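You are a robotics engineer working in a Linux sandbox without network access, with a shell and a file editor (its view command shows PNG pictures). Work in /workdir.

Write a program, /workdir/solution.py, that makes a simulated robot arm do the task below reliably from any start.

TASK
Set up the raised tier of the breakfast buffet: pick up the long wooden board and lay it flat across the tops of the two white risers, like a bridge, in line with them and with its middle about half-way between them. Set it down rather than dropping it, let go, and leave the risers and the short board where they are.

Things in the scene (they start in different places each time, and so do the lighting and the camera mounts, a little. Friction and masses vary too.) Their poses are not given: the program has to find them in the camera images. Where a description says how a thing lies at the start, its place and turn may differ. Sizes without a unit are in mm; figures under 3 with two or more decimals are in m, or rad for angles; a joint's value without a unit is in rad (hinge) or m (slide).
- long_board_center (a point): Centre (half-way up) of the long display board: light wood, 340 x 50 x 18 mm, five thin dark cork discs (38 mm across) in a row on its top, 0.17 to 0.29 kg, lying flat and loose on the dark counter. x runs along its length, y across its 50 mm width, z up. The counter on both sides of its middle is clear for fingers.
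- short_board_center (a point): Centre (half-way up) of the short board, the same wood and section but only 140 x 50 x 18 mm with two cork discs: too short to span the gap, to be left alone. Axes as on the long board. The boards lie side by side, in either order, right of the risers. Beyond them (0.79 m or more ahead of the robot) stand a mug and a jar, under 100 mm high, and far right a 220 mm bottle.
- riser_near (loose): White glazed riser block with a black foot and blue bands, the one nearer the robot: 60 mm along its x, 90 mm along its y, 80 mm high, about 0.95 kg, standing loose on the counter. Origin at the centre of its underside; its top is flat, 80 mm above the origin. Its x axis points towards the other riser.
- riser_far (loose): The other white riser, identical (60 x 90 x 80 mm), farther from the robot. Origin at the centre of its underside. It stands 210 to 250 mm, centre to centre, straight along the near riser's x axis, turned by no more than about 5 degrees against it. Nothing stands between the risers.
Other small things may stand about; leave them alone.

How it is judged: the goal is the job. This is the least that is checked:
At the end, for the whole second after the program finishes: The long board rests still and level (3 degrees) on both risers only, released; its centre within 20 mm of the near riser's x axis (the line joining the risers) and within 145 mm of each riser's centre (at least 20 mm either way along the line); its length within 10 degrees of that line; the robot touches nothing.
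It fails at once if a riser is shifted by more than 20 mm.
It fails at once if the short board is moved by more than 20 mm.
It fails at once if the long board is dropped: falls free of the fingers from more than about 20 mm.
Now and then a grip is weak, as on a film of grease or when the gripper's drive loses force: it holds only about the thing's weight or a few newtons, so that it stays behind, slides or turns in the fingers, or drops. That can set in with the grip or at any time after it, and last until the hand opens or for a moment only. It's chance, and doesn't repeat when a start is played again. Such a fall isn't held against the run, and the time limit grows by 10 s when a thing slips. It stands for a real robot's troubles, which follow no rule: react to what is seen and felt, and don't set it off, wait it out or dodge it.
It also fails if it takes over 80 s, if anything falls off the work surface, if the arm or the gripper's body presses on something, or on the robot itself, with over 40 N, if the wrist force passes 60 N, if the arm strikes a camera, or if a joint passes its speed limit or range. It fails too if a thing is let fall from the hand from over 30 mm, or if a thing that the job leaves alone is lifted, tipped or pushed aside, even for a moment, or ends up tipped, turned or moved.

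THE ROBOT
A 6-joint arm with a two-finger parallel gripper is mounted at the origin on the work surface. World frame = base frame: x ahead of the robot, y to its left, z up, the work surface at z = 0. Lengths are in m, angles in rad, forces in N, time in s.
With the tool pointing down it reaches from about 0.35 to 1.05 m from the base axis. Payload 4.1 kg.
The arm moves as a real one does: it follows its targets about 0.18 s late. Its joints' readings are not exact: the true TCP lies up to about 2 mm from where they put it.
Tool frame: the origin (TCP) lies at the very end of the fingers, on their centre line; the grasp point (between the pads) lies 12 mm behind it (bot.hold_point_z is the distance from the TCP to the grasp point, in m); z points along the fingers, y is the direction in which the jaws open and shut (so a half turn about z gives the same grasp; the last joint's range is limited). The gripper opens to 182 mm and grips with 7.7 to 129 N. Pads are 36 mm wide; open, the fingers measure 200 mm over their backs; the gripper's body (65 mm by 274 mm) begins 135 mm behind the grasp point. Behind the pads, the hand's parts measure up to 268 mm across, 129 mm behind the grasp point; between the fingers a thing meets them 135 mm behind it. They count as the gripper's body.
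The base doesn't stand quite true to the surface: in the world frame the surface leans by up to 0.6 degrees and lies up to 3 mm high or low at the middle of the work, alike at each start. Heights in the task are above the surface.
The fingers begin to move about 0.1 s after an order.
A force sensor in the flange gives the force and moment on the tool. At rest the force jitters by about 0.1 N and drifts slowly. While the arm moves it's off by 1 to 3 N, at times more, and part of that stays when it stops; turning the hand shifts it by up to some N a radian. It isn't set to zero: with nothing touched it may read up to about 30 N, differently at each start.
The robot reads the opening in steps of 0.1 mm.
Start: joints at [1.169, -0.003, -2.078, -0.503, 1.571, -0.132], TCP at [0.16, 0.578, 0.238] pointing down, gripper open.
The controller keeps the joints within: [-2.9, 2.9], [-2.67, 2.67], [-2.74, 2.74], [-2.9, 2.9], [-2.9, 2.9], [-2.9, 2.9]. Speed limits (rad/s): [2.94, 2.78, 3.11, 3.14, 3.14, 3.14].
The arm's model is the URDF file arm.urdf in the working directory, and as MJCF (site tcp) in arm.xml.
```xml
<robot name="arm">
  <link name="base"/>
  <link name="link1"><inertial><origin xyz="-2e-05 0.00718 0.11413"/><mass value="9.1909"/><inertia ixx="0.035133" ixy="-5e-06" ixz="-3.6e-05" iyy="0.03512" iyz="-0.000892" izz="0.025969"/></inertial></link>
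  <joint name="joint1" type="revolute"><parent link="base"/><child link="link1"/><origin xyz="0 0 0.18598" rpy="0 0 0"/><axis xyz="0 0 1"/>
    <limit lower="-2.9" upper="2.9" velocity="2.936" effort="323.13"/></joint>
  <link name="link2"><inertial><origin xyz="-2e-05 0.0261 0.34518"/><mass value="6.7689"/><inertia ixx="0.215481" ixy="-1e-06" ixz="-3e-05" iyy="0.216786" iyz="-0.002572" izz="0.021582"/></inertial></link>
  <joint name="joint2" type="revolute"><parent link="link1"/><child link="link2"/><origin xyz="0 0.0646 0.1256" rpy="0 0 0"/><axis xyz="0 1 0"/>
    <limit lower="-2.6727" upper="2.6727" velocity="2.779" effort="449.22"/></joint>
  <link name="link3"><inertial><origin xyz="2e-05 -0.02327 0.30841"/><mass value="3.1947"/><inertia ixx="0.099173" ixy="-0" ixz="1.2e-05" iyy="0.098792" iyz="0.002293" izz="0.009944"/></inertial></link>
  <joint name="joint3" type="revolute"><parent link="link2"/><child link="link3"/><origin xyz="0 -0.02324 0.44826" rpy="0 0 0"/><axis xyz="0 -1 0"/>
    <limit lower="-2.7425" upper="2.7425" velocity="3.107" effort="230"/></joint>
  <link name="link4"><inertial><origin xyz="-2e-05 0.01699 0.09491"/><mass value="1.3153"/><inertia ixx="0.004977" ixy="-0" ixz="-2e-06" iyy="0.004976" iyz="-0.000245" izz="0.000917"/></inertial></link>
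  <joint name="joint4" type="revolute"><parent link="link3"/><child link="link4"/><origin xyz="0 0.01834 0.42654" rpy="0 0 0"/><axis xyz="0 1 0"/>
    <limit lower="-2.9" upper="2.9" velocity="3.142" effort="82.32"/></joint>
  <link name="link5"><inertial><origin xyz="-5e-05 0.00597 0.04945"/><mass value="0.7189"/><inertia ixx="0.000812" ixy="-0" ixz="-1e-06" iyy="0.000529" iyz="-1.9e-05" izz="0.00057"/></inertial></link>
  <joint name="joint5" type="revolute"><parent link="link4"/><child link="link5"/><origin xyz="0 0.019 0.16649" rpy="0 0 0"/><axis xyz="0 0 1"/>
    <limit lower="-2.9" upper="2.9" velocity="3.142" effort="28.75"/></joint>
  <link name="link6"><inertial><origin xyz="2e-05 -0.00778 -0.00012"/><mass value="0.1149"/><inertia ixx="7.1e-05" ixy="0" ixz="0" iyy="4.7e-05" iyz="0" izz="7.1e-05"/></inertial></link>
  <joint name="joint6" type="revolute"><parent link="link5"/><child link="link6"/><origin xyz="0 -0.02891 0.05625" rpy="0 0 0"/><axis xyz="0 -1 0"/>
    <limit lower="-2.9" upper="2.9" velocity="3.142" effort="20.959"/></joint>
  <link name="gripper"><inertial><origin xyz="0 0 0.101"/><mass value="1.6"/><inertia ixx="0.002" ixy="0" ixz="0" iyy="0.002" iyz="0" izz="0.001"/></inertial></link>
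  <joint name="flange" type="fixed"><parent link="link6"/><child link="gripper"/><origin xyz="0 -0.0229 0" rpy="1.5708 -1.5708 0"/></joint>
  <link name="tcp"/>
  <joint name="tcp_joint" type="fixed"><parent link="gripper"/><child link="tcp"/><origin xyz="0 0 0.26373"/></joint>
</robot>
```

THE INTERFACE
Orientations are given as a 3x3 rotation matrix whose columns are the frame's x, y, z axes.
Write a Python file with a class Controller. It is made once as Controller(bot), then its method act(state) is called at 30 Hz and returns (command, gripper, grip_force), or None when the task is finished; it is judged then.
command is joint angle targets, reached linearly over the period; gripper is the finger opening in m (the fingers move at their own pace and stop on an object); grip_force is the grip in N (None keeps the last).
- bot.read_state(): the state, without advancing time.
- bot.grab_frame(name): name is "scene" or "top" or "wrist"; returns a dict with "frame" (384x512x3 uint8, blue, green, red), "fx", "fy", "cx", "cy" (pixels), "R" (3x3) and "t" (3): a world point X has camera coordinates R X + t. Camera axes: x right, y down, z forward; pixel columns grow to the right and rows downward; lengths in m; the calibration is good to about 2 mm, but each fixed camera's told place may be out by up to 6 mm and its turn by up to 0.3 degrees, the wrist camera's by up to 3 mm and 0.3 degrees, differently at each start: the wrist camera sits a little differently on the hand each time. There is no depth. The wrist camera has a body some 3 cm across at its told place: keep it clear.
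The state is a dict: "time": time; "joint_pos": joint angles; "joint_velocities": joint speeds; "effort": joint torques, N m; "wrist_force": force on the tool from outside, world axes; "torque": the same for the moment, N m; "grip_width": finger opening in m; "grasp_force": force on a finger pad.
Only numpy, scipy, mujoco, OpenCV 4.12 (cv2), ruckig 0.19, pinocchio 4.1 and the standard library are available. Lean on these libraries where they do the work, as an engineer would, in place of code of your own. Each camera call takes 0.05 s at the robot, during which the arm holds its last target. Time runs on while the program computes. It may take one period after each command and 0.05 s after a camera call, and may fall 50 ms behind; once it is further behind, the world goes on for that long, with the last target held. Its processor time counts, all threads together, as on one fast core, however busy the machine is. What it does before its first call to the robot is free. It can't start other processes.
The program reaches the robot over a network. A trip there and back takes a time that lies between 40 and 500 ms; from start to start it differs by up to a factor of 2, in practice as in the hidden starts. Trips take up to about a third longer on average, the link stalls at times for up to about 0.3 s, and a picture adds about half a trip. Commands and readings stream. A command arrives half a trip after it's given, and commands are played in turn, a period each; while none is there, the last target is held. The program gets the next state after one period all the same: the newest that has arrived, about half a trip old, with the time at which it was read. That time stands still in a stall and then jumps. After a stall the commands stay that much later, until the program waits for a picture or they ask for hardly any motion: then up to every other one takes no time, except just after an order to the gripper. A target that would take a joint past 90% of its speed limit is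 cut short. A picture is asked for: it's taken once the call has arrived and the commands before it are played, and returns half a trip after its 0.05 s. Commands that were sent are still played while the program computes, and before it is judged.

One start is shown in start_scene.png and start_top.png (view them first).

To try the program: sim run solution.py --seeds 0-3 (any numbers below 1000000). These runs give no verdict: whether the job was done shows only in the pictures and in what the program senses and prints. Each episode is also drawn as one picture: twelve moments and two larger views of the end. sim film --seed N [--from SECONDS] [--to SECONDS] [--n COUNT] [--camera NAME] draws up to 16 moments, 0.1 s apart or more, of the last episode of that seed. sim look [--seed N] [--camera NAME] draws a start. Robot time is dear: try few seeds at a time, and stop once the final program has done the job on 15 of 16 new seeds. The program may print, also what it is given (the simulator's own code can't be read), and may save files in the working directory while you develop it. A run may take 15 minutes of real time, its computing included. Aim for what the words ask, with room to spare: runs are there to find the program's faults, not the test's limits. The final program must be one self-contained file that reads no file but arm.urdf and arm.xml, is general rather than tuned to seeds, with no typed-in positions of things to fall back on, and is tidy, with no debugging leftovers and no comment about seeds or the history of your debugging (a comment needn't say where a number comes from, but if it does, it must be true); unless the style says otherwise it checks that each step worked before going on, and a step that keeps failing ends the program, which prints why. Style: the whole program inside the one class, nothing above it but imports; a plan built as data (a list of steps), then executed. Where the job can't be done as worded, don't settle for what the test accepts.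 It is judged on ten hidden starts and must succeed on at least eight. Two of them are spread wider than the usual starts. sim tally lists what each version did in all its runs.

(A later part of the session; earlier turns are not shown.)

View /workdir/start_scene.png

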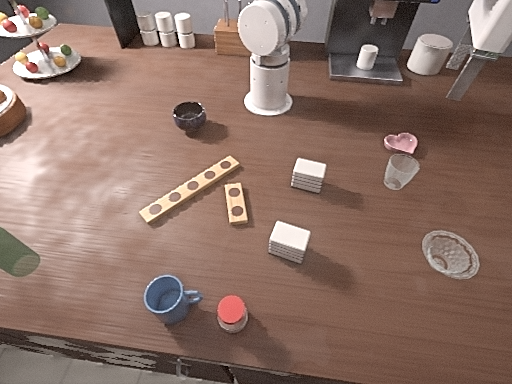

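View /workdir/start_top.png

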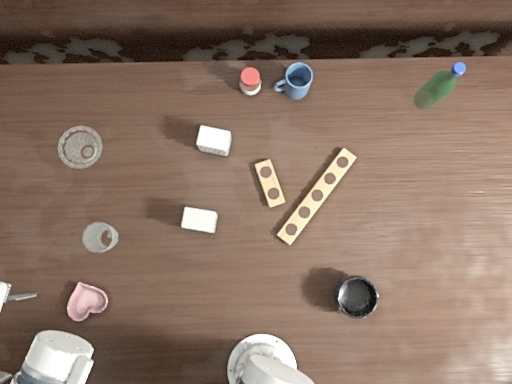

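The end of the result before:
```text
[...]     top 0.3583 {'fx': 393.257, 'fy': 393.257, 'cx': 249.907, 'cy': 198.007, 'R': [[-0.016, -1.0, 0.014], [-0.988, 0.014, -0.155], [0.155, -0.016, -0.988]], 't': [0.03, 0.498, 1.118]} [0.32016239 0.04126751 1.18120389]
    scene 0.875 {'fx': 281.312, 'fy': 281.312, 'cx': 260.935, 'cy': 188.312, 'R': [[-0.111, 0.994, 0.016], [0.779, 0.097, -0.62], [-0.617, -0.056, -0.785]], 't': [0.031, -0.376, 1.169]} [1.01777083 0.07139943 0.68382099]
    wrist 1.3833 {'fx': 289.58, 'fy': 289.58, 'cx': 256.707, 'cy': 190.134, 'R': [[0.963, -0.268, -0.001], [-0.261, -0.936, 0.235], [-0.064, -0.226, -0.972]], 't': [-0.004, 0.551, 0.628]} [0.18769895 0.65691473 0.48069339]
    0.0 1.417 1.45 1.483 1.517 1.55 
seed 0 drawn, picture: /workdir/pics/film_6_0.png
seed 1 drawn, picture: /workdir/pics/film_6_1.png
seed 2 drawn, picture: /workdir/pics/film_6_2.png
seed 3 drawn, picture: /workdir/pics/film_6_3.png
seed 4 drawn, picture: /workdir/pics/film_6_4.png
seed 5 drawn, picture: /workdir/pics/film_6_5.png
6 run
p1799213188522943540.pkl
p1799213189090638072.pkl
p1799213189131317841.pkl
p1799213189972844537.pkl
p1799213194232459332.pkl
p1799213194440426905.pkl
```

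```bash
cd /workdir; cat > v.py <<'E'
import pickle,glob,cv2,numpy as np,mujoco
fs=sorted(glob.glob('d/p*.pkl'))
D=[pickle.load(open(f,'rb')) for f in fs]
cv2.imwrite('m.png',np.vstack([np.hstack([d['scene']['frame'] for d in D[i:i+3]]) for i in (0,3)]))
d=D[1]
cv2.imwrite('m2.png',cv2.resize(d['top']['frame'][90:290,110:420],None,fx=5,fy=5,interpolation=cv2.INTER_CUBIC))
m=mujoco.MjModel.from_xml_path('arm.xml');x=mujoco.MjData(m);x.qpos[:]=d['st']['joint_pos'];mujoco.mj_forward(m,x)
R=x.site_xmat[0].reshape(3,3);p=x.site_xpos[0];print(R,p)
w=d['wrist'];print(R.T@(-w['R'].T@w['t']-p), R.T@w['R'].T)
E
python3 v.py
```

View /workdir/m.png

View /workdir/m2.png

```text
[[ 2.66546221e-01  9.63821966e-01 -5.75053998e-04]
 [ 9.63821098e-01 -2.66546763e-01 -1.30970417e-03]
 [-1.41560043e-03 -2.05152478e-04 -9.99998977e-01]] [0.1597027  0.57787456 0.23776037]
[ 0.08329851  0.00586336 -0.24305149] [[-1.79404754e-03 -9.72277445e-01 -2.33823334e-01]
 [ 9.99998336e-01 -1.66686106e-03 -7.41556167e-04]
 [ 3.31247325e-04 -2.33824275e-01  9.72278817e-01]]
```

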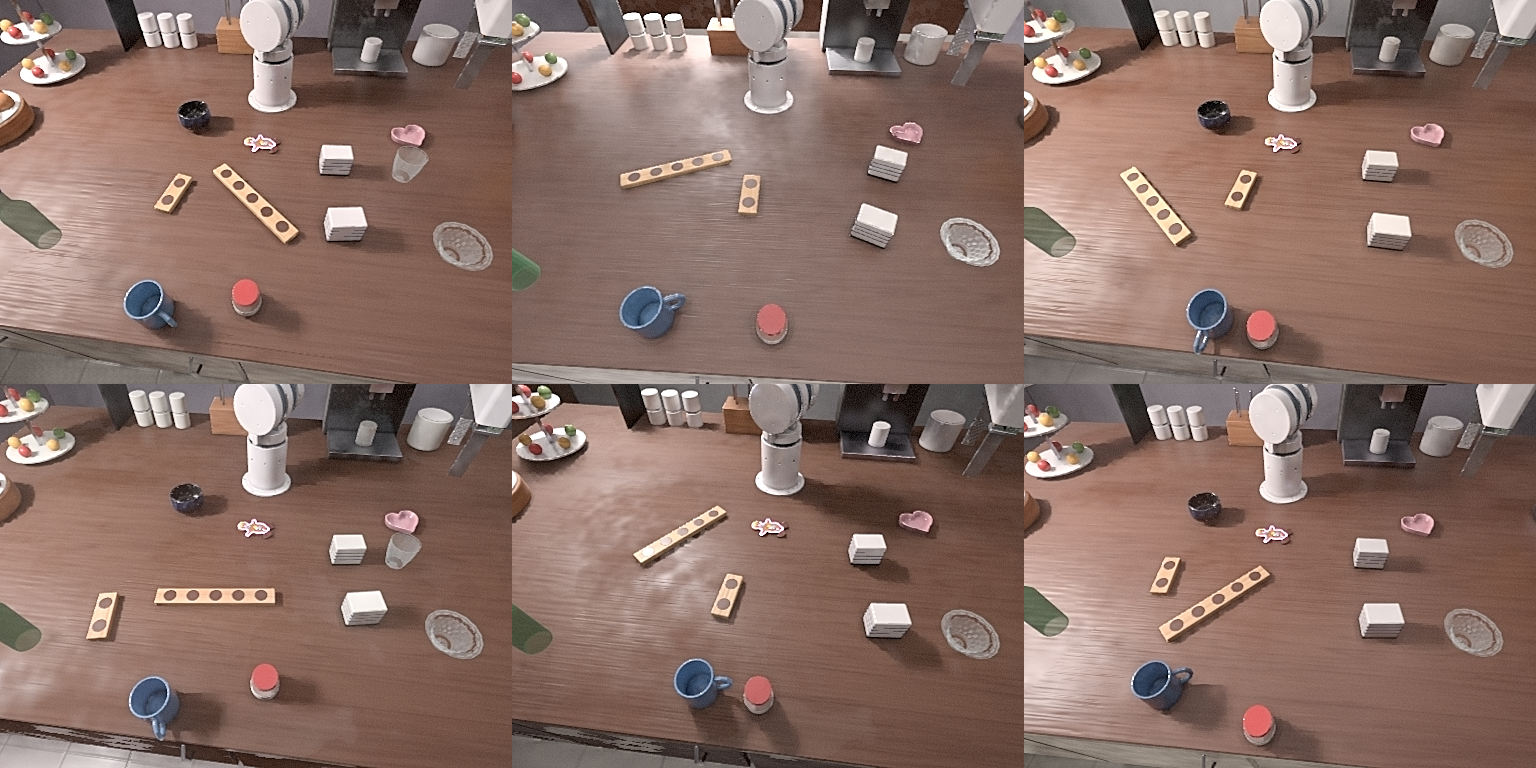

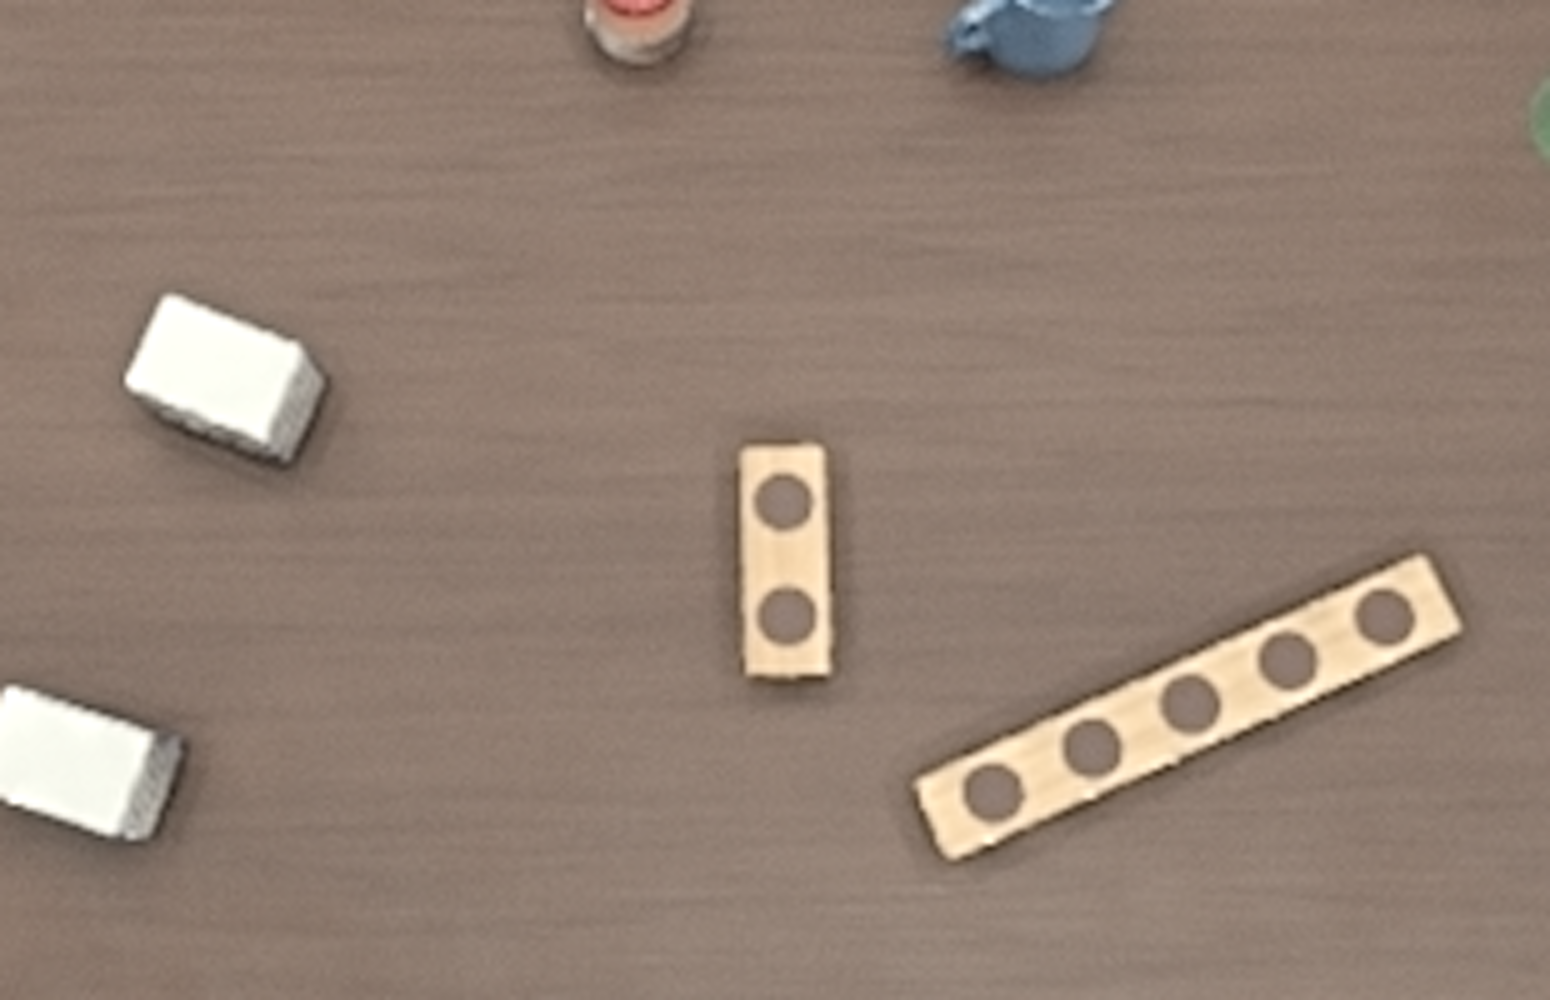

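```bash
cd /workdir; cat > solution.py <<'E'
import os

import cv2
import mujoco
import numpy as np
import ruckig
from scipy.optimize import least_squares
from scipy.spatial.transform import Rotation


class Controller:
    """Lays the long board across the two risers.

    The top camera finds the things; the wrist camera measures them, also the
    board in the hand. A pose is (x, y, z, yaw, pitch, roll) of a box's centre
    or of the TCP, where zero pitch and roll mean that the fingers point down.
    """

    class StepFailed(Exception):
        """A step did not do its work; the message says why."""

    PERIOD = 1 / 30

    # The things: sizes in m.
    LONG = np.array([0.340, 0.050, 0.018])
    SHORT = np.array([0.140, 0.050, 0.018])
    RISER = np.array([0.060, 0.090, 0.080])
    RISER_SPACING = (0.19, 0.27)
    DISC_RADIUS = 0.019
    DISC_SPACING = 0.065
    WORK_AREA = ((0.20, 1.00), (-0.70, 0.65))

    # The hand.
    WIDE_OPEN = 0.182
    GRASP_OPENING = 0.080
    CARRY_FORCE = 45.0
    SET_DOWN_FORCE = 12.0
    TIP_CLEARANCE = 0.005       # fingertips above the board's underside
    WRIST_ROWS = 275            # the hand hides the wrist picture below this row
    VIEW_AHEAD = 0.030          # middle of the wrist view, ahead of the TCP
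    WRIST_TURN_LIMIT = 2.7

    # Motion.
    LOOK_HEIGHT = 0.245         # of the TCP
    CARRY_HEIGHT = 0.135        # of the board's centre
    SIDE_APPROACH = 0.12        # the board is lined up this far beside the risers
    TOUCH_RANGE = 0.013         # contact is expected within this of its nominal height
    TOUCH_FORCE = 4.0
    BUMP_FORCE = 20.0
    FREE = (0.45, 0.9, 1.4)     # m/s, m/s^2, rad/s
    CARRY = (0.25, 0.5, 1.0)
    CAREFUL = (0.04, 0.2, 0.3)
    CREEP = (0.006, 0.05, 0.1)

    def __init__(self, bot):
        self.bot = bot
        folder = os.path.dirname(os.path.abspath(__file__))
        path = os.path.join(folder, "arm.xml")
        self.model = mujoco.MjModel.from_xml_path(path if os.path.exists(path) else "arm.xml")
        self.data = mujoco.MjData(self.model)
        self.state = self.joints = self.hand = self.park = None
        self.opening, self.force = self.WIDE_OPEN, self.CARRY_FORCE
        self.board = self.short = self.risers = self.bridge = None
        self.in_hand = None     # the board's frame in the hand's frame, while held
        self.picked_at = None
        self.run = self.execute(self.build_plan())

    def act(self, state):
        self.state = state
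        if self.joints is None:
            self.joints = np.array(state["joint_pos"], float)
            self.hand = self.hand_pose(self.joints)
            self.park = self.hand.copy()
        return next(self.run, None)

    # ------------------------------------------------------------------ plan

    def build_plan(self):
        """The steps in order. A failed step runs its remedy, then the plan resumes."""
        refind = [self.let_go, self.find_board_again]
        regrip = [self.put_back, self.let_go]
        steps = [
            (self.survey, [], self.survey),
            (self.measure_risers, [self.go_to_park], self.survey),
            (self.measure_board, refind, self.measure_board),
            (self.grasp, regrip, self.measure_board),
            (self.lift, regrip, self.measure_board),
            (self.line_up, regrip, self.measure_board),
            (self.move_over_risers, regrip, self.measure_board),
            (self.set_down, regrip, self.measure_board),
            (self.let_go, [], self.let_go),
            (self.check_bridge, [], self.measure_board),
        ]
        return [{"do": do, "remedy": remedy, "resume": resume, "tries": 4}
                for do, remedy, resume in steps]

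    def execute(self, plan):
        order = [step["do"] for step in plan]
        index = 0
        while index < len(plan):
            step = plan[index]
            name = step["do"].__name__
            try:
                yield from step["do"]()
                index += 1
                continue
            except self.StepFailed as failure:
                self.say(f"{name} failed: {failure}")
            step["tries"] -= 1
            try:
                for remedy in step["remedy"]:
                    yield from remedy()
            except self.StepFailed as failure:
                self.say(f"giving up, could not recover from {name}: {failure}")
                return
            if step["tries"] == 0:
                self.say(f"giving up: {name} keeps failing")
                return
            index = order.index(step["resume"])
        self.say("done: the board bridges the risers")

    def say(self, text):
        print(f"[{self.state['time']:5.1f} s] {text}")

    # ----------------------------------------------------------------- steps

    def survey(self):
        """Find both boards and the risers roughly in the top camera."""
        yield self.command()
        view = self.bot.grab_frame("top")
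        self.risers = self.find_risers(view, self.WORK_AREA)
        self.board = self.find_board(view, self.LONG, self.WORK_AREA)
        self.short = self.find_board(view, self.SHORT, self.WORK_AREA, ignore=self.board)

    def measure_risers(self):
        view = yield from self.look_at(self.bridge_pose(self.risers))
        white = self.whiteness(view)
        rough = self.find_risers(view, self.area_around(self.bridge_pose(self.risers), 0.22))
        fits = [self.fit_box(view, white, self.RISER, pose, (0.02, 0.02, 0.002, 0.3, 1e-3, 1e-3))
                for pose in rough]
        if min(quality for _, quality in fits) < 0.6:
            raise self.StepFailed("the risers' outlines do not fit the wrist picture")
        self.risers = [pose for pose, _ in fits]
        self.bridge = self.bridge_pose(self.risers)

    def measure_board(self):
        """Measure the loose board from above; it may lie raised or aslant after a slip."""
        for _ in range(3):
            aim = self.board
            view = yield from self.look_at(aim)
            self.board, quality = self.locate_board(view, aim)
            centred = (np.linalg.norm(self.board[:2] - aim[:2]) < 0.03
                       and abs(self.half_turn(self.board[3] - aim[3])) < 0.2)
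            if centred:
                break
        if not centred or quality < 0.55:
            raise self.StepFailed("the board's outline does not fit the wrist picture")

    def grasp(self):
        board = self.board.copy()
        board[5] = 0.0
        board[3] = self.reachable_yaw(board, self.hand[3])
        if np.cos(board[3] - self.board[3]) < 0:
            board[4] = -board[4]
        along = self.clear_grasp_offset(board)
        depth = self.TIP_CLEARANCE - self.LONG[2] / 2
        target = self.shifted(board, (along, 0, depth))
        self.opening, self.force = self.GRASP_OPENING, self.CARRY_FORCE
        yield from self.move(self.shifted(target, (0, 0, 0.11)), self.FREE)
        yield from self.move(self.shifted(target, (0, 0, 0.025)), self.CARRY)
        yield from self.settle()
        if (yield from self.move(target, self.CAREFUL, stop_force=self.BUMP_FORCE)):
            raise self.StepFailed("the fingers met something on the way down")
        self.opening = 0.0
        yield from self.wait_until(lambda: self.state["grip_width"] < self.LONG[1] + 0.003, 3.0)
        yield from self.hold(0.3)
        if not self.holding():
            raise self.StepFailed(f"the jaws closed to {1000 * self.state['grip_width']:.0f} mm")
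        self.in_hand = np.linalg.inv(self.frame(self.hand)) @ self.frame(board)
        self.board, self.picked_at = board, self.hand.copy()

    def lift(self):
        raised = self.board.copy()
        raised[2] = self.CARRY_HEIGHT
        slid, turned = yield from self.carry_to(raised)
        if slid > 0.005 or turned > np.radians(5):
            raise self.StepFailed("the board shifted in the fingers")

    def line_up(self):
        """Bring the board beside the risers, parallel to them, to cross both at once."""
        goal = self.goal_pose(self.CARRY_HEIGHT)
        aside = (np.linalg.inv(self.frame(goal)) @ self.frame(self.board))[1, 3]
        aside = np.clip(aside, -self.SIDE_APPROACH, self.SIDE_APPROACH)
        yield from self.carry_to(self.shifted(goal, (0, aside, 0)))

    def move_over_risers(self):
        yield from self.carry_to(self.goal_pose(self.CARRY_HEIGHT))

    def set_down(self):
        rest = self.bridge[2]
        yield from self.carry_to(self.goal_pose(rest + self.TOUCH_RANGE))
        self.force = self.SET_DOWN_FORCE
        yield from self.hold(0.2)
        lowest = self.hand_for(self.goal_pose(rest - self.TOUCH_RANGE))
        felt = yield from self.move(lowest, self.CREEP, stop_force=self.TOUCH_FORCE)
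        if not felt:
            # A weak grip passes on too little force, but the board rides up in it.
            slid, _ = yield from self.check_grip()
            if slid < 0.002:
                raise self.StepFailed("no risers felt under the board")

    def let_go(self):
        """Open the fingers and withdraw upwards."""
        self.opening = self.GRASP_OPENING
        if not (yield from self.wait_until(
                lambda: self.state["grip_width"] > self.GRASP_OPENING - 0.005, 3.0)):
            raise self.StepFailed("the fingers do not open")
        if self.in_hand is not None:
            self.board = self.pose(self.frame(self.hand) @ self.in_hand)
            self.in_hand = None
        if self.hand[2] < self.LOOK_HEIGHT - 0.05:
            yield from self.move(self.shifted(self.hand, (0, 0, 0.05)), self.CARRY)

    def check_bridge(self):
        view = yield from self.look_at(self.bridge)
        self.board, quality = self.locate_board(view, self.bridge)
        along, across, up = (np.linalg.inv(self.frame(self.bridge)) @ self.frame(self.board))[:3, 3]
        skew = np.degrees(self.half_turn(self.board[3] - self.bridge[3]))
        slope = np.degrees(self.board[4])
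        report = (f"board off by {1000 * along:.1f} mm along, {1000 * across:.1f} mm across, "
                  f"{1000 * up:.1f} mm up; skew {skew:.1f} deg, slope {slope:.1f} deg")
        if (quality < 0.5 or max(abs(along), abs(across)) > 0.010 or abs(up) > 0.015
                or abs(skew) > 4 or abs(slope) > 3):
            raise self.StepFailed(report)
        self.say(report)

    # -------------------------------------------------------------- remedies

    def put_back(self):
        """If the board is still in the hand, set it down where it was picked up."""
        if self.in_hand is None or not self.holding():
            return
        above = self.picked_at.copy()
        above[2] = max(self.hand[2], self.CARRY_HEIGHT)
        risen = self.hand.copy()
        risen[2] = above[2]
        yield from self.move(risen, self.CARRY)
        yield from self.move(above, self.CARRY)
        self.force = self.SET_DOWN_FORCE
        yield from self.move(self.picked_at + (0, 0, 0.02, 0, 0, 0), self.CARRY)
        yield from self.settle()
        yield from self.move(self.picked_at, self.CREEP, stop_force=2 * self.TOUCH_FORCE)

    def go_to_park(self):
        yield from self.rise()
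        yield from self.move(self.park, self.FREE)
        yield from self.hold(0.3)

    def find_board_again(self):
        yield from self.go_to_park()
        self.board = self.find_board(self.bot.grab_frame("top"), self.LONG, self.WORK_AREA)

    # ------------------------------------------------------ handling the board

    def holding(self):
        return abs(self.state["grip_width"] - self.LONG[1]) < 0.006

    def carry_to(self, board):
        """Move the held board to a pose; return how far it slid and turned in the fingers."""
        yield from self.move(self.hand_for(board), self.CARRY, loaded=True)
        return (yield from self.check_grip())

    def check_grip(self):
        """Measure the board in the hand; return how far it slid and turned since last time."""
        view = yield from self.wrist_picture()
        if not self.holding():
            raise self.StepFailed("the board slipped out of the fingers")
        hand = self.frame(self.hand_pose(self.state["joint_pos"]))
        expected = self.pose(hand @ self.in_hand)
        wood = self.woodiness(view)
        best, best_quality = None, -1.0
        for pitch in (0, 0.15, -0.15, 0.35, -0.35, 0.6, -0.6):
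            pose, quality = self.fit_box(view, wood, self.LONG, expected + (0, 0, 0, 0, pitch, 0),
                                         (0.02, 0.01, 0.02, 0.05, 0.3, 1e-3), discs=True)
            if quality > best_quality:
                best, best_quality = pose, quality
            if quality > 0.75:
                break
        if best_quality < 0.45:
            raise self.StepFailed("the board is not seen in the hand")
        self.board, self.in_hand = best, np.linalg.inv(hand) @ self.frame(best)
        return abs(best[2] - expected[2]), abs(best[4] - expected[4])

    def hand_for(self, board):
        """The hand pose that puts the held board at the given pose."""
        hand = self.pose(self.frame(board) @ np.linalg.inv(self.in_hand))
        hand[3] = self.reachable_yaw(hand, self.hand[3], step=2 * np.pi)
        hand[5] = 0.0
        return hand

    def goal_pose(self, height):
        """The board over its place on the risers, turned the shorter way."""
        goal = self.bridge.copy()
        goal[2], goal[3] = height, self.reachable_yaw(goal, self.hand[3])
        return goal

    def bridge_pose(self, risers):
        near, far = risers
        x, y, z = (near[:3] + far[:3]) / 2
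        heading = np.arctan2(far[1] - near[1], far[0] - near[0])
        return np.array([x, y, z + (self.RISER[2] + self.LONG[2]) / 2, heading, 0, 0])

    def clear_grasp_offset(self, board):
        """The place along the board, near its middle, with room for the fingers."""
        obstacles = [(self.short, self.SHORT, 0.0)] + [(r, self.RISER, 0.015) for r in self.risers]
        outer = self.GRASP_OPENING / 2 + 0.010
        fingers = np.array([(x, side * y, 0) for x in (-0.018, 0, 0.018) for side in (-1, 1)
                            for y in (self.LONG[1] / 2 + 0.005, outer)])

        def room(along):
            points = self.apply(self.frame(board), fingers + (along, 0, 0))
            gaps = []
            for pose, size, margin in obstacles:
                local = self.apply(np.linalg.inv(self.frame(pose)), points)
                gaps.append((np.abs(local[:, :2]) - size[:2] / 2).max(axis=1).min() - margin)
            return min(gaps)

        offsets = np.arange(-8, 9) * 0.01
        return max(offsets, key=lambda along: min(room(along), 0.008) - 0.05 * abs(along))

    # ---------------------------------------------------------------- motion

    def command(self):
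        return self.joints.copy(), self.opening, self.force

    def hold(self, seconds):
        for _ in range(round(seconds / self.PERIOD)):
            yield self.command()

    def wait_until(self, condition, timeout):
        for _ in range(round(timeout / self.PERIOD)):
            if condition():
                return True
            yield self.command()
        return False

    def settle(self):
        """Wait until the readings show the arm at rest at its target."""
        def arrived():
            return (np.abs(self.state["joint_pos"] - self.joints).max() < 0.002
                    and np.abs(self.state["joint_velocities"]).max() < 0.015)
        yield from self.wait_until(arrived, 2.0)

    def move(self, goal, limits, stop_force=None, loaded=False):
        """Move the hand in a straight line.

        With stop_force, stop on meeting that much force from below, go back to where
        it was met and return True. With loaded, brake and fail if the board is lost.
        """
        speed, acceleration, turn_rate = limits
        start, span = self.hand.copy(), goal - self.hand
        length = max(np.linalg.norm(span[:3]), np.abs(span[3:]).max() * speed / turn_rate)
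        if length < 1e-5:
            return False
        generator = ruckig.Ruckig(1, self.PERIOD)
        now, out = ruckig.InputParameter(1), ruckig.OutputParameter(1)
        now.current_position, now.target_position = [0.0], [length]
        now.max_velocity, now.max_acceleration = [speed], [acceleration]
        now.max_jerk = [6 * acceleration]
        baseline = self.state["wrist_force"][2]
        overrun = round(1.0 / self.PERIOD) if stop_force else 0     # readings come late
        lost, working = False, True
        while working or overrun > 0:
            if working:
                working = generator.update(now, out) == ruckig.Result.Working
                out.pass_to_input(now)
                self.set_hand(start + span * out.new_position[0] / length)
            elif np.abs(self.state["joint_pos"] - self.joints).max() < 0.0005:
                break
            else:
                overrun -= 1
            yield self.command()
            if stop_force and self.state["wrist_force"][2] - baseline > stop_force:
                met = self.hand.copy()
                met[:3] = self.hand_pose(self.state["joint_pos"])[:3]
                yield from self.move(met, self.CARRY)
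                return True
            if loaded and not lost and self.state["grip_width"] < self.LONG[1] - 0.01:
                lost = True
                self.board = self.pose(
                    self.frame(self.hand_pose(self.state["joint_pos"])) @ self.in_hand)
                now.control_interface = ruckig.ControlInterface.Velocity
        if lost:
            self.in_hand = None
            raise self.StepFailed("the board slipped out of the fingers")
        return False

    def rise(self):
        if self.hand[2] < self.LOOK_HEIGHT - 0.02:
            above = self.hand.copy()
            above[2], above[4] = self.LOOK_HEIGHT, 0.0
            yield from self.move(above, self.FREE)

    def look_at(self, pose):
        """Take a wrist picture from above a pose, lengthwise, with the fingers spread."""
        over = np.array([pose[0], pose[1], self.LOOK_HEIGHT, pose[3], 0, 0])
        over[3] = self.reachable_yaw(over, self.bridge_pose(self.risers)[3])
        over = self.shifted(over, (-self.VIEW_AHEAD, 0, 0))
        self.opening = self.WIDE_OPEN
        if np.linalg.norm(over[:2] - self.hand[:2]) > 0.06:
            yield from self.rise()
        yield from self.move(over, self.FREE)
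        return (yield from self.wrist_picture())

    def wrist_picture(self):
        yield from self.hold(0.35)
        view = self.bot.grab_frame("wrist")
        view["frame"] = view["frame"][:self.WRIST_ROWS]
        yield self.command()
        return view

    def reachable_yaw(self, pose, preferred, step=np.pi):
        """Of the yaws equivalent to the pose's, the nearest that the last joint can reach."""
        bearing = np.arctan2(pose[1], pose[0])
        yaws = pose[3] + step * np.arange(-3, 4)
        return min(yaws, key=lambda yaw: (abs(yaw - bearing) > self.WRIST_TURN_LIMIT,
                                          abs(yaw - preferred)))

    # ------------------------------------------------------------ kinematics

    def hand_frame(self, joints):
        """The TCP's frame, flipped about x so that its z axis points up the fingers."""
        self.data.qpos[:] = joints
        mujoco.mj_kinematics(self.model, self.data)
        frame = np.eye(4)
        frame[:3, :3] = self.data.site("tcp").xmat.reshape(3, 3) * (1, -1, -1)
        frame[:3, 3] = self.data.site("tcp").xpos
        return frame

    def hand_pose(self, joints):
        return self.pose(self.hand_frame(joints))

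    def set_hand(self, pose):
        """Make a nearby hand pose the target, by Newton steps from the last one."""
        goal, joints = self.frame(pose), self.joints.copy()
        jacobian = np.zeros((6, 6))
        for _ in range(3):
            frame = self.hand_frame(joints)
            mujoco.mj_comPos(self.model, self.data)
            mujoco.mj_jacSite(self.model, self.data, jacobian[:3], jacobian[3:],
                              self.model.site("tcp").id)
            turn = Rotation.from_matrix(goal[:3, :3] @ frame[:3, :3].T).as_rotvec()
            error = np.r_[goal[:3, 3] - frame[:3, 3], turn]
            joints += np.linalg.lstsq(jacobian, error, rcond=None)[0]
        low, high = self.model.jnt_range.T
        if (np.any(joints < low + 0.03) or np.any(joints > high - 0.03)
                or np.abs(joints - self.joints).max() > 2.5 * self.PERIOD):
            raise self.StepFailed("the pose is out of the arm's reach")
        self.joints, self.hand = joints, pose

    @staticmethod
    def frame(pose):
        frame = np.eye(4)
        frame[:3, :3] = Rotation.from_euler("ZYX", pose[3:6]).as_matrix()
        frame[:3, 3] = pose[:3]
        return frame

    @staticmethod
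    def pose(frame):
        return np.r_[frame[:3, 3], Rotation.from_matrix(frame[:3, :3]).as_euler("ZYX")]

    @staticmethod
    def apply(frame, points):
        return np.asarray(points) @ frame[:3, :3].T + frame[:3, 3]

    def shifted(self, pose, offset):
        """The pose moved along its own axes."""
        return np.r_[self.apply(self.frame(pose), offset), pose[3:]]

    @staticmethod
    def half_turn(angle):
        """The angle between two undirected lines."""
        return (angle + np.pi / 2) % np.pi - np.pi / 2

    # ---------------------------------------------------------------- vision

    @staticmethod
    def woodiness(view):
        """High on the yellowish boards; low on the counter, its glare and the risers."""
        blue, green, red = cv2.split(view["frame"].astype(np.float32))
        return np.minimum(green, red) - blue

    @staticmethod
    def whiteness(view):
        return view["frame"].min(axis=2).astype(np.float32)

    @staticmethod
    def project(view, points):
        local = points @ np.asarray(view["R"]).T + view["t"]
        return local[..., :2] / local[..., 2:] * (view["fx"], view["fy"]) + (view["cx"], view["cy"])

    @staticmethod
    def sample(image, pixels):
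        return cv2.remap(image, pixels.astype(np.float32), None, cv2.INTER_LINEAR,
                         borderMode=cv2.BORDER_CONSTANT, borderValue=float(np.median(image[::8, ::8])))

    @staticmethod
    def area_around(pose, reach):
        return [(centre - reach, centre + reach) for centre in pose[:2]]

    def find_boxes(self, view, image, size, area, top, count=1, ignore=None):
        """Likely (contrast, pose) of level boxes that stand out bright, their tops at a height."""
        cell, rim = 0.004, 0.012
        x, y = np.meshgrid(np.arange(*area[0], cell), np.arange(*area[1], cell), indexing="ij")
        grid = np.dstack([x, y, np.full_like(x, top)])
        plan_view = self.sample(cv2.GaussianBlur(image, (0, 0), 0.7), self.project(view, grid))
        if ignore is not None:
            local = self.apply(np.linalg.inv(self.frame(ignore)), grid)
            covered = (np.abs(local[..., :2]) < self.LONG[:2] / 2 + 2 * cell).all(axis=2)
            plan_view[covered] = np.median(plan_view)
        radius = int((np.hypot(*size[:2]) / 2 + rim) / cell) + 1
        u, v = np.mgrid[-radius:radius + 1, -radius:radius + 1] * cell
        yaws = np.radians(np.arange(-90, 90, 3))
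        scores = []
        for yaw in yaws:
            outside = np.maximum(np.abs(u * np.cos(yaw) + v * np.sin(yaw)) - size[0] / 2,
                                 np.abs(v * np.cos(yaw) - u * np.sin(yaw)) - size[1] / 2)
            face = np.clip(0.5 - outside / cell, 0, 1)
            border = np.clip(0.5 - (outside - rim) / cell, 0, 1) - face
            kernel = face / face.sum() - border / border.sum()
            scores.append(cv2.filter2D(plan_view, -1, kernel.astype(np.float32)))
        score, turn = np.max(scores, axis=0), np.argmax(scores, axis=0)
        found = []
        for _ in range(count):
            at = np.unravel_index(np.argmax(score), score.shape)
            found.append((score[at], np.array([x[at], y[at], top - size[2] / 2, yaws[turn[at]], 0, 0])))
            score[np.hypot(x - x[at], y - y[at]) < size[1]] = -np.inf
        return found

    def find_board(self, view, size, area, top=None, ignore=None):
        (contrast, pose), = self.find_boxes(view, self.woodiness(view), size, area,
                                            top or size[2], ignore=ignore)
        if contrast < 5:
            raise self.StepFailed(f"no {1000 * size[0]:.0f} mm board in sight")
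        return pose

    def find_risers(self, view, area):
        """The best pair of white blocks that face each other at the risers' spacing."""
        found = self.find_boxes(view, self.whiteness(view), self.RISER, area, self.RISER[2], count=8)
        pairs = []
        for contrast_near, near in found:
            for contrast_far, far in found:
                line = far[:2] - near[:2]
                heading = np.arctan2(line[1], line[0])
                if (np.linalg.norm(near[:2]) < np.linalg.norm(far[:2])
                        and self.RISER_SPACING[0] < np.linalg.norm(line) < self.RISER_SPACING[1]
                        and max(abs(self.half_turn(p[3] - heading)) for p in (near, far)) < 0.45):
                    pairs.append((min(contrast_near, contrast_far), [near, far]))
        contrast, risers = max(pairs, key=lambda pair: pair[0], default=(0, None))
        if contrast < 25:
            raise self.StepFailed("no pair of risers in sight")
        return risers

    def locate_board(self, view, near):
        """The loose board's pose in a wrist picture and the quality of its fit."""
        wood, area = self.woodiness(view), self.area_around(near, 0.30)
        low, high = self.LONG[2], self.LONG[2] + self.RISER[2]
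        guesses = [(low, (0, 0.1, -0.1)), (high, (0,)), ((low + high) / 2, (0.3, -0.3, 0.5, -0.5))]
        best, best_quality = None, -1.0
        for top, pitches in sorted(guesses, key=lambda guess: abs(guess[0] - near[2])):
            rough = self.find_board(view, self.LONG, area, top)
            for pitch in pitches:
                pose, quality = self.fit_box(view, wood, self.LONG, rough + (0, 0, 0, 0, pitch, 0),
                                             (0.03, 0.03, 0.04, 0.2, 0.3, 0.02), discs=True)
                if quality > best_quality:
                    best, best_quality = pose, quality
                if quality > 0.8:
                    return best, best_quality
        return best, best_quality

    def outline(self, size, eye, discs):
        """Points on a box's top edges that an eye sees against the background, and on
        the board's discs: (points, tangents, directions from bright to dark)."""
        rows = []
        for axis in (0, 1):
            tangent = np.eye(3)[1 - axis]
            end = size[1 - axis] / 2 - 0.005
            for sign in (-1, 1):
                out = sign * np.eye(3)[axis]
                if eye @ out > size[axis] / 2 + 0.02:
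                    continue
                middle = out * size[axis] / 2 + (0, 0, size[2] / 2)
                rows += [(middle + s * tangent, tangent, out)
                         for s in np.linspace(-end, end, int(end / 0.0025))]
        for x in np.arange(-2, 3) * self.DISC_SPACING if discs else ():
            for angle in np.linspace(0, 2 * np.pi, 20, endpoint=False):
                out = np.array([np.cos(angle), np.sin(angle), 0])
                rows.append(((x, 0, size[2] / 2) + self.DISC_RADIUS * out,
                             (-out[1], out[0], 0), -out))
        return np.array(rows).transpose(1, 0, 2)

    def find_edges(self, view, image, pose, outline, reach):
        """Search across each outline point in view for a step from bright to dark."""
        points, tangents, outs = outline
        frame = self.frame(pose)
        at, ahead, beyond = (self.project(view, self.apply(frame, points + 0.001 * direction))
                             for direction in (0, tangents, outs))
        normals = (ahead - at)[:, ::-1] * (1, -1)
        normals *= np.sign(np.sum(normals * (beyond - at), axis=1, keepdims=True))
        normals /= np.linalg.norm(normals, axis=1, keepdims=True) + 1e-12
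        seen = np.all((at > 3) & (at < np.array(image.shape[::-1]) - 4), axis=1)
        steps = np.arange(-reach - 1.5, reach + 1.51, 0.5)
        profiles = self.sample(image, at[:, None] + steps[:, None] * normals[:, None])
        drop, steps = profiles[:, :-4] - profiles[:, 4:], steps[2:-2]
        peak = 1 + np.argmax((drop * (1 - 0.4 * np.abs(steps) / reach))[:, 1:-1], axis=1)
        before, height, after = (drop[np.arange(len(at)), peak + k] for k in (-1, 0, 1))
        shift = np.clip((after - before) / np.maximum(2 * height - before - after, 1e-3) / 2, -1, 1)
        edges = at + (steps[peak] + 0.5 * shift)[:, None] * normals
        found = seen & (height > max(3.0, 0.3 * np.percentile(height, 80)))
        return points[found], edges[found], normals[found], seen.sum()

    def fit_box(self, view, image, size, guess, spread, discs=False):
        """Fit a box's pose to the picture's edges; return it and the share of edges matched.

        spread says how far each part of the guess may be out. Bright things look a little
        larger than they are, so that margin (in pixels) is fitted too.
        """
        image = cv2.GaussianBlur(image, (0, 0), 0.8)
        eye = self.apply(np.linalg.inv(self.frame(guess)), -np.asarray(view["R"]).T @ view["t"])
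        outline = self.outline(size, eye, discs)
        prior, scale = np.r_[guess, 0.0], np.r_[spread, 0.5]
        values = prior.copy()

        def misfit(values):
            pixels = self.project(view, self.apply(self.frame(values), points))
            return np.sum((pixels - edges) * normals, axis=1) + values[6]

        for reach in (12, 7, 4, 2.5):
            points, edges, normals, in_view = self.find_edges(view, image, values, outline, reach)
            if len(points) < 15:
                return np.array(guess), 0.0
            values = least_squares(lambda v: np.r_[misfit(v), 0.5 * (v - prior) / scale], values,
                                   x_scale=scale, loss="soft_l1", f_scale=reach / 6, max_nfev=8).x
        return values[:6], np.sum(np.abs(misfit(values)) < 1.0) / in_view
E
cat > dev_tail.py <<'E'

import pickle, time
_Base = Controller
class Controller(_Base):
    def __init__(s, bot):
        s.log=[]; s.frames=[]; s.fits=[]; s.id=time.time_ns()%10**13//10**4
        class B:
            def grab_frame(_, n):
                v=bot.grab_frame(n); s.frames.append((n,s.state['time'],dict(v))); return v
        super().__init__(B())
        print('id',s.id)
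    def fit_box(s,view,image,size,guess,spread,**k):
        p,q=super().fit_box(view,image,size,guess,spread,**k)
        s.fits.append((len(s.frames)-1,size,guess,spread,k,p,q))
        ih = '' if s.in_hand is None else np.round(s.pose(np.linalg.inv(s.frame(s.hand_pose(s.state['joint_pos'])))@s.frame(p))*[1e3,1e3,1e3,57.3,57.3,57.3],1)
        print(' fit t=%.1f'%s.state['time'],np.round(p*[1e3,1e3,1e3,57.3,57.3,57.3],1),'q=%.2f'%q,ih)
        return p,q
    def act(s, st):
        try: r=super().act(st)
        except Exception:
            import traceback; traceback.print_exc(); r=None
        s.log.append((st,s.hand.copy(),s.hand_pose(st['joint_pos']),s.opening,s.force))
        if r is None or len(s.log)%600==0:
            pickle.dump(dict(log=s.log,frames=s.frames,fits=s.fits,bridge=s.bridge),open('d/r%d.pkl'%s.id,'wb'))
        return r
np.set_printoptions(suppress=True,linewidth=200)
E
cat > t1.py <<'E'
import pickle,glob,cv2,numpy as np,time
from solution import Controller
np.set_printoptions(suppress=True,precision=3,linewidth=200)
c=Controller(None)
D=[pickle.load(open(f,'rb')) for f in sorted(glob.glob('d/p*.pkl'))]
views=[d['top'] for d in D]
for i in list(range(7,14)):
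    v=dict(D[0]['top']); v['frame']=cv2.imread(f'pics/look_{i}.png'); views.append(v)
out=[]
for v in views[:12]:
    t=time.process_time()
    r=c.find_risers(v,c.WORK_AREA); b=c.find_board(v,c.LONG,c.WORK_AREA); s=c.find_board(v,c.SHORT,c.WORK_AREA,ignore=b)
    print(round(time.process_time()-t,2),[round(float(x[0])) for x in c.find_boxes(v,c.whiteness(v),c.RISER,c.WORK_AREA,.08,5)],[round(float(x[0])) for x in c.find_boxes(v,c.woodiness(v),c.LONG,c.WORK_AREA,.018,1)],[round(float(x[0])) for x in c.find_boxes(v,c.woodiness(v),c.SHORT,c.WORK_AREA,.018,3,ignore=b)],b[:4])
    im=v['frame'].copy()
    for p,sz in [(r[0],c.RISER),(r[1],c.RISER),(b,c.LONG),(s,c.SHORT)]:
        P=c.project(v,c.apply(c.frame(p),np.array([[1,1,1],[1,-1,1],[-1,-1,1],[-1,1,1]])*sz/2))
        cv2.polylines(im,[(P*16).astype(np.int32)],True,(0,0,255),1,cv2.LINE_AA,4)
    out.append(im)
cv2.imwrite('m.png',np.vstack([np.hstack(out[i:i+3]) for i in range(0,12,3)]))
E
python3 t1.py
```

View /workdir/m.png

```text
1.11 [125, 111, 54, 53, 52] [17] [17, 16, 16] [ 0.996 -0.7    0.009  0.   ]
0.99 [117, 116, 50, 43, 43] [11] [19, 15, 13] [ 0.404 -0.252  0.009 -1.152]
0.81 [111, 101, 55, 54, 53] [13] [14, 13, 13] [ 0.996 -0.692  0.009  0.   ]
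0.88 [125, 117, 61, 55, 51] [11] [11, 11, 11] [ 0.952 -0.7    0.009  0.   ]
0.89 [140, 106, 67, 66, 61] [18] [19, 16, 12] [ 0.956 -0.7    0.009  0.   ]
0.89 [111, 98, 55, 50, 48] [9] [16, 13, 12] [ 0.58  -0.136  0.009 -0.785]
1.09 [113, 104, 52, 48, 47] [7] [8, 8, 7] [ 0.548 -0.004  0.009 -0.157]
0.97 [129, 116, 69, 64, 63] [9] [14, 12, 10] [ 0.996 -0.092  0.009  0.   ]
0.96 [131, 126, 64, 58, 56] [9] [14, 10, 10] [ 0.996 -0.1    0.009  0.   ]
1.08 [131, 123, 73, 60, 58] [9] [12, 12, 12] [ 0.996 -0.7    0.009 -0.367]
1.06 [119, 113, 56, 52, 52] [10] [11, 11, 10] [ 0.536 -0.176  0.009  0.471]
1.06 [115, 106, 60, 54, 54] [12] [21, 19, 19] [ 0.996 -0.7    0.009  0.   ]
```

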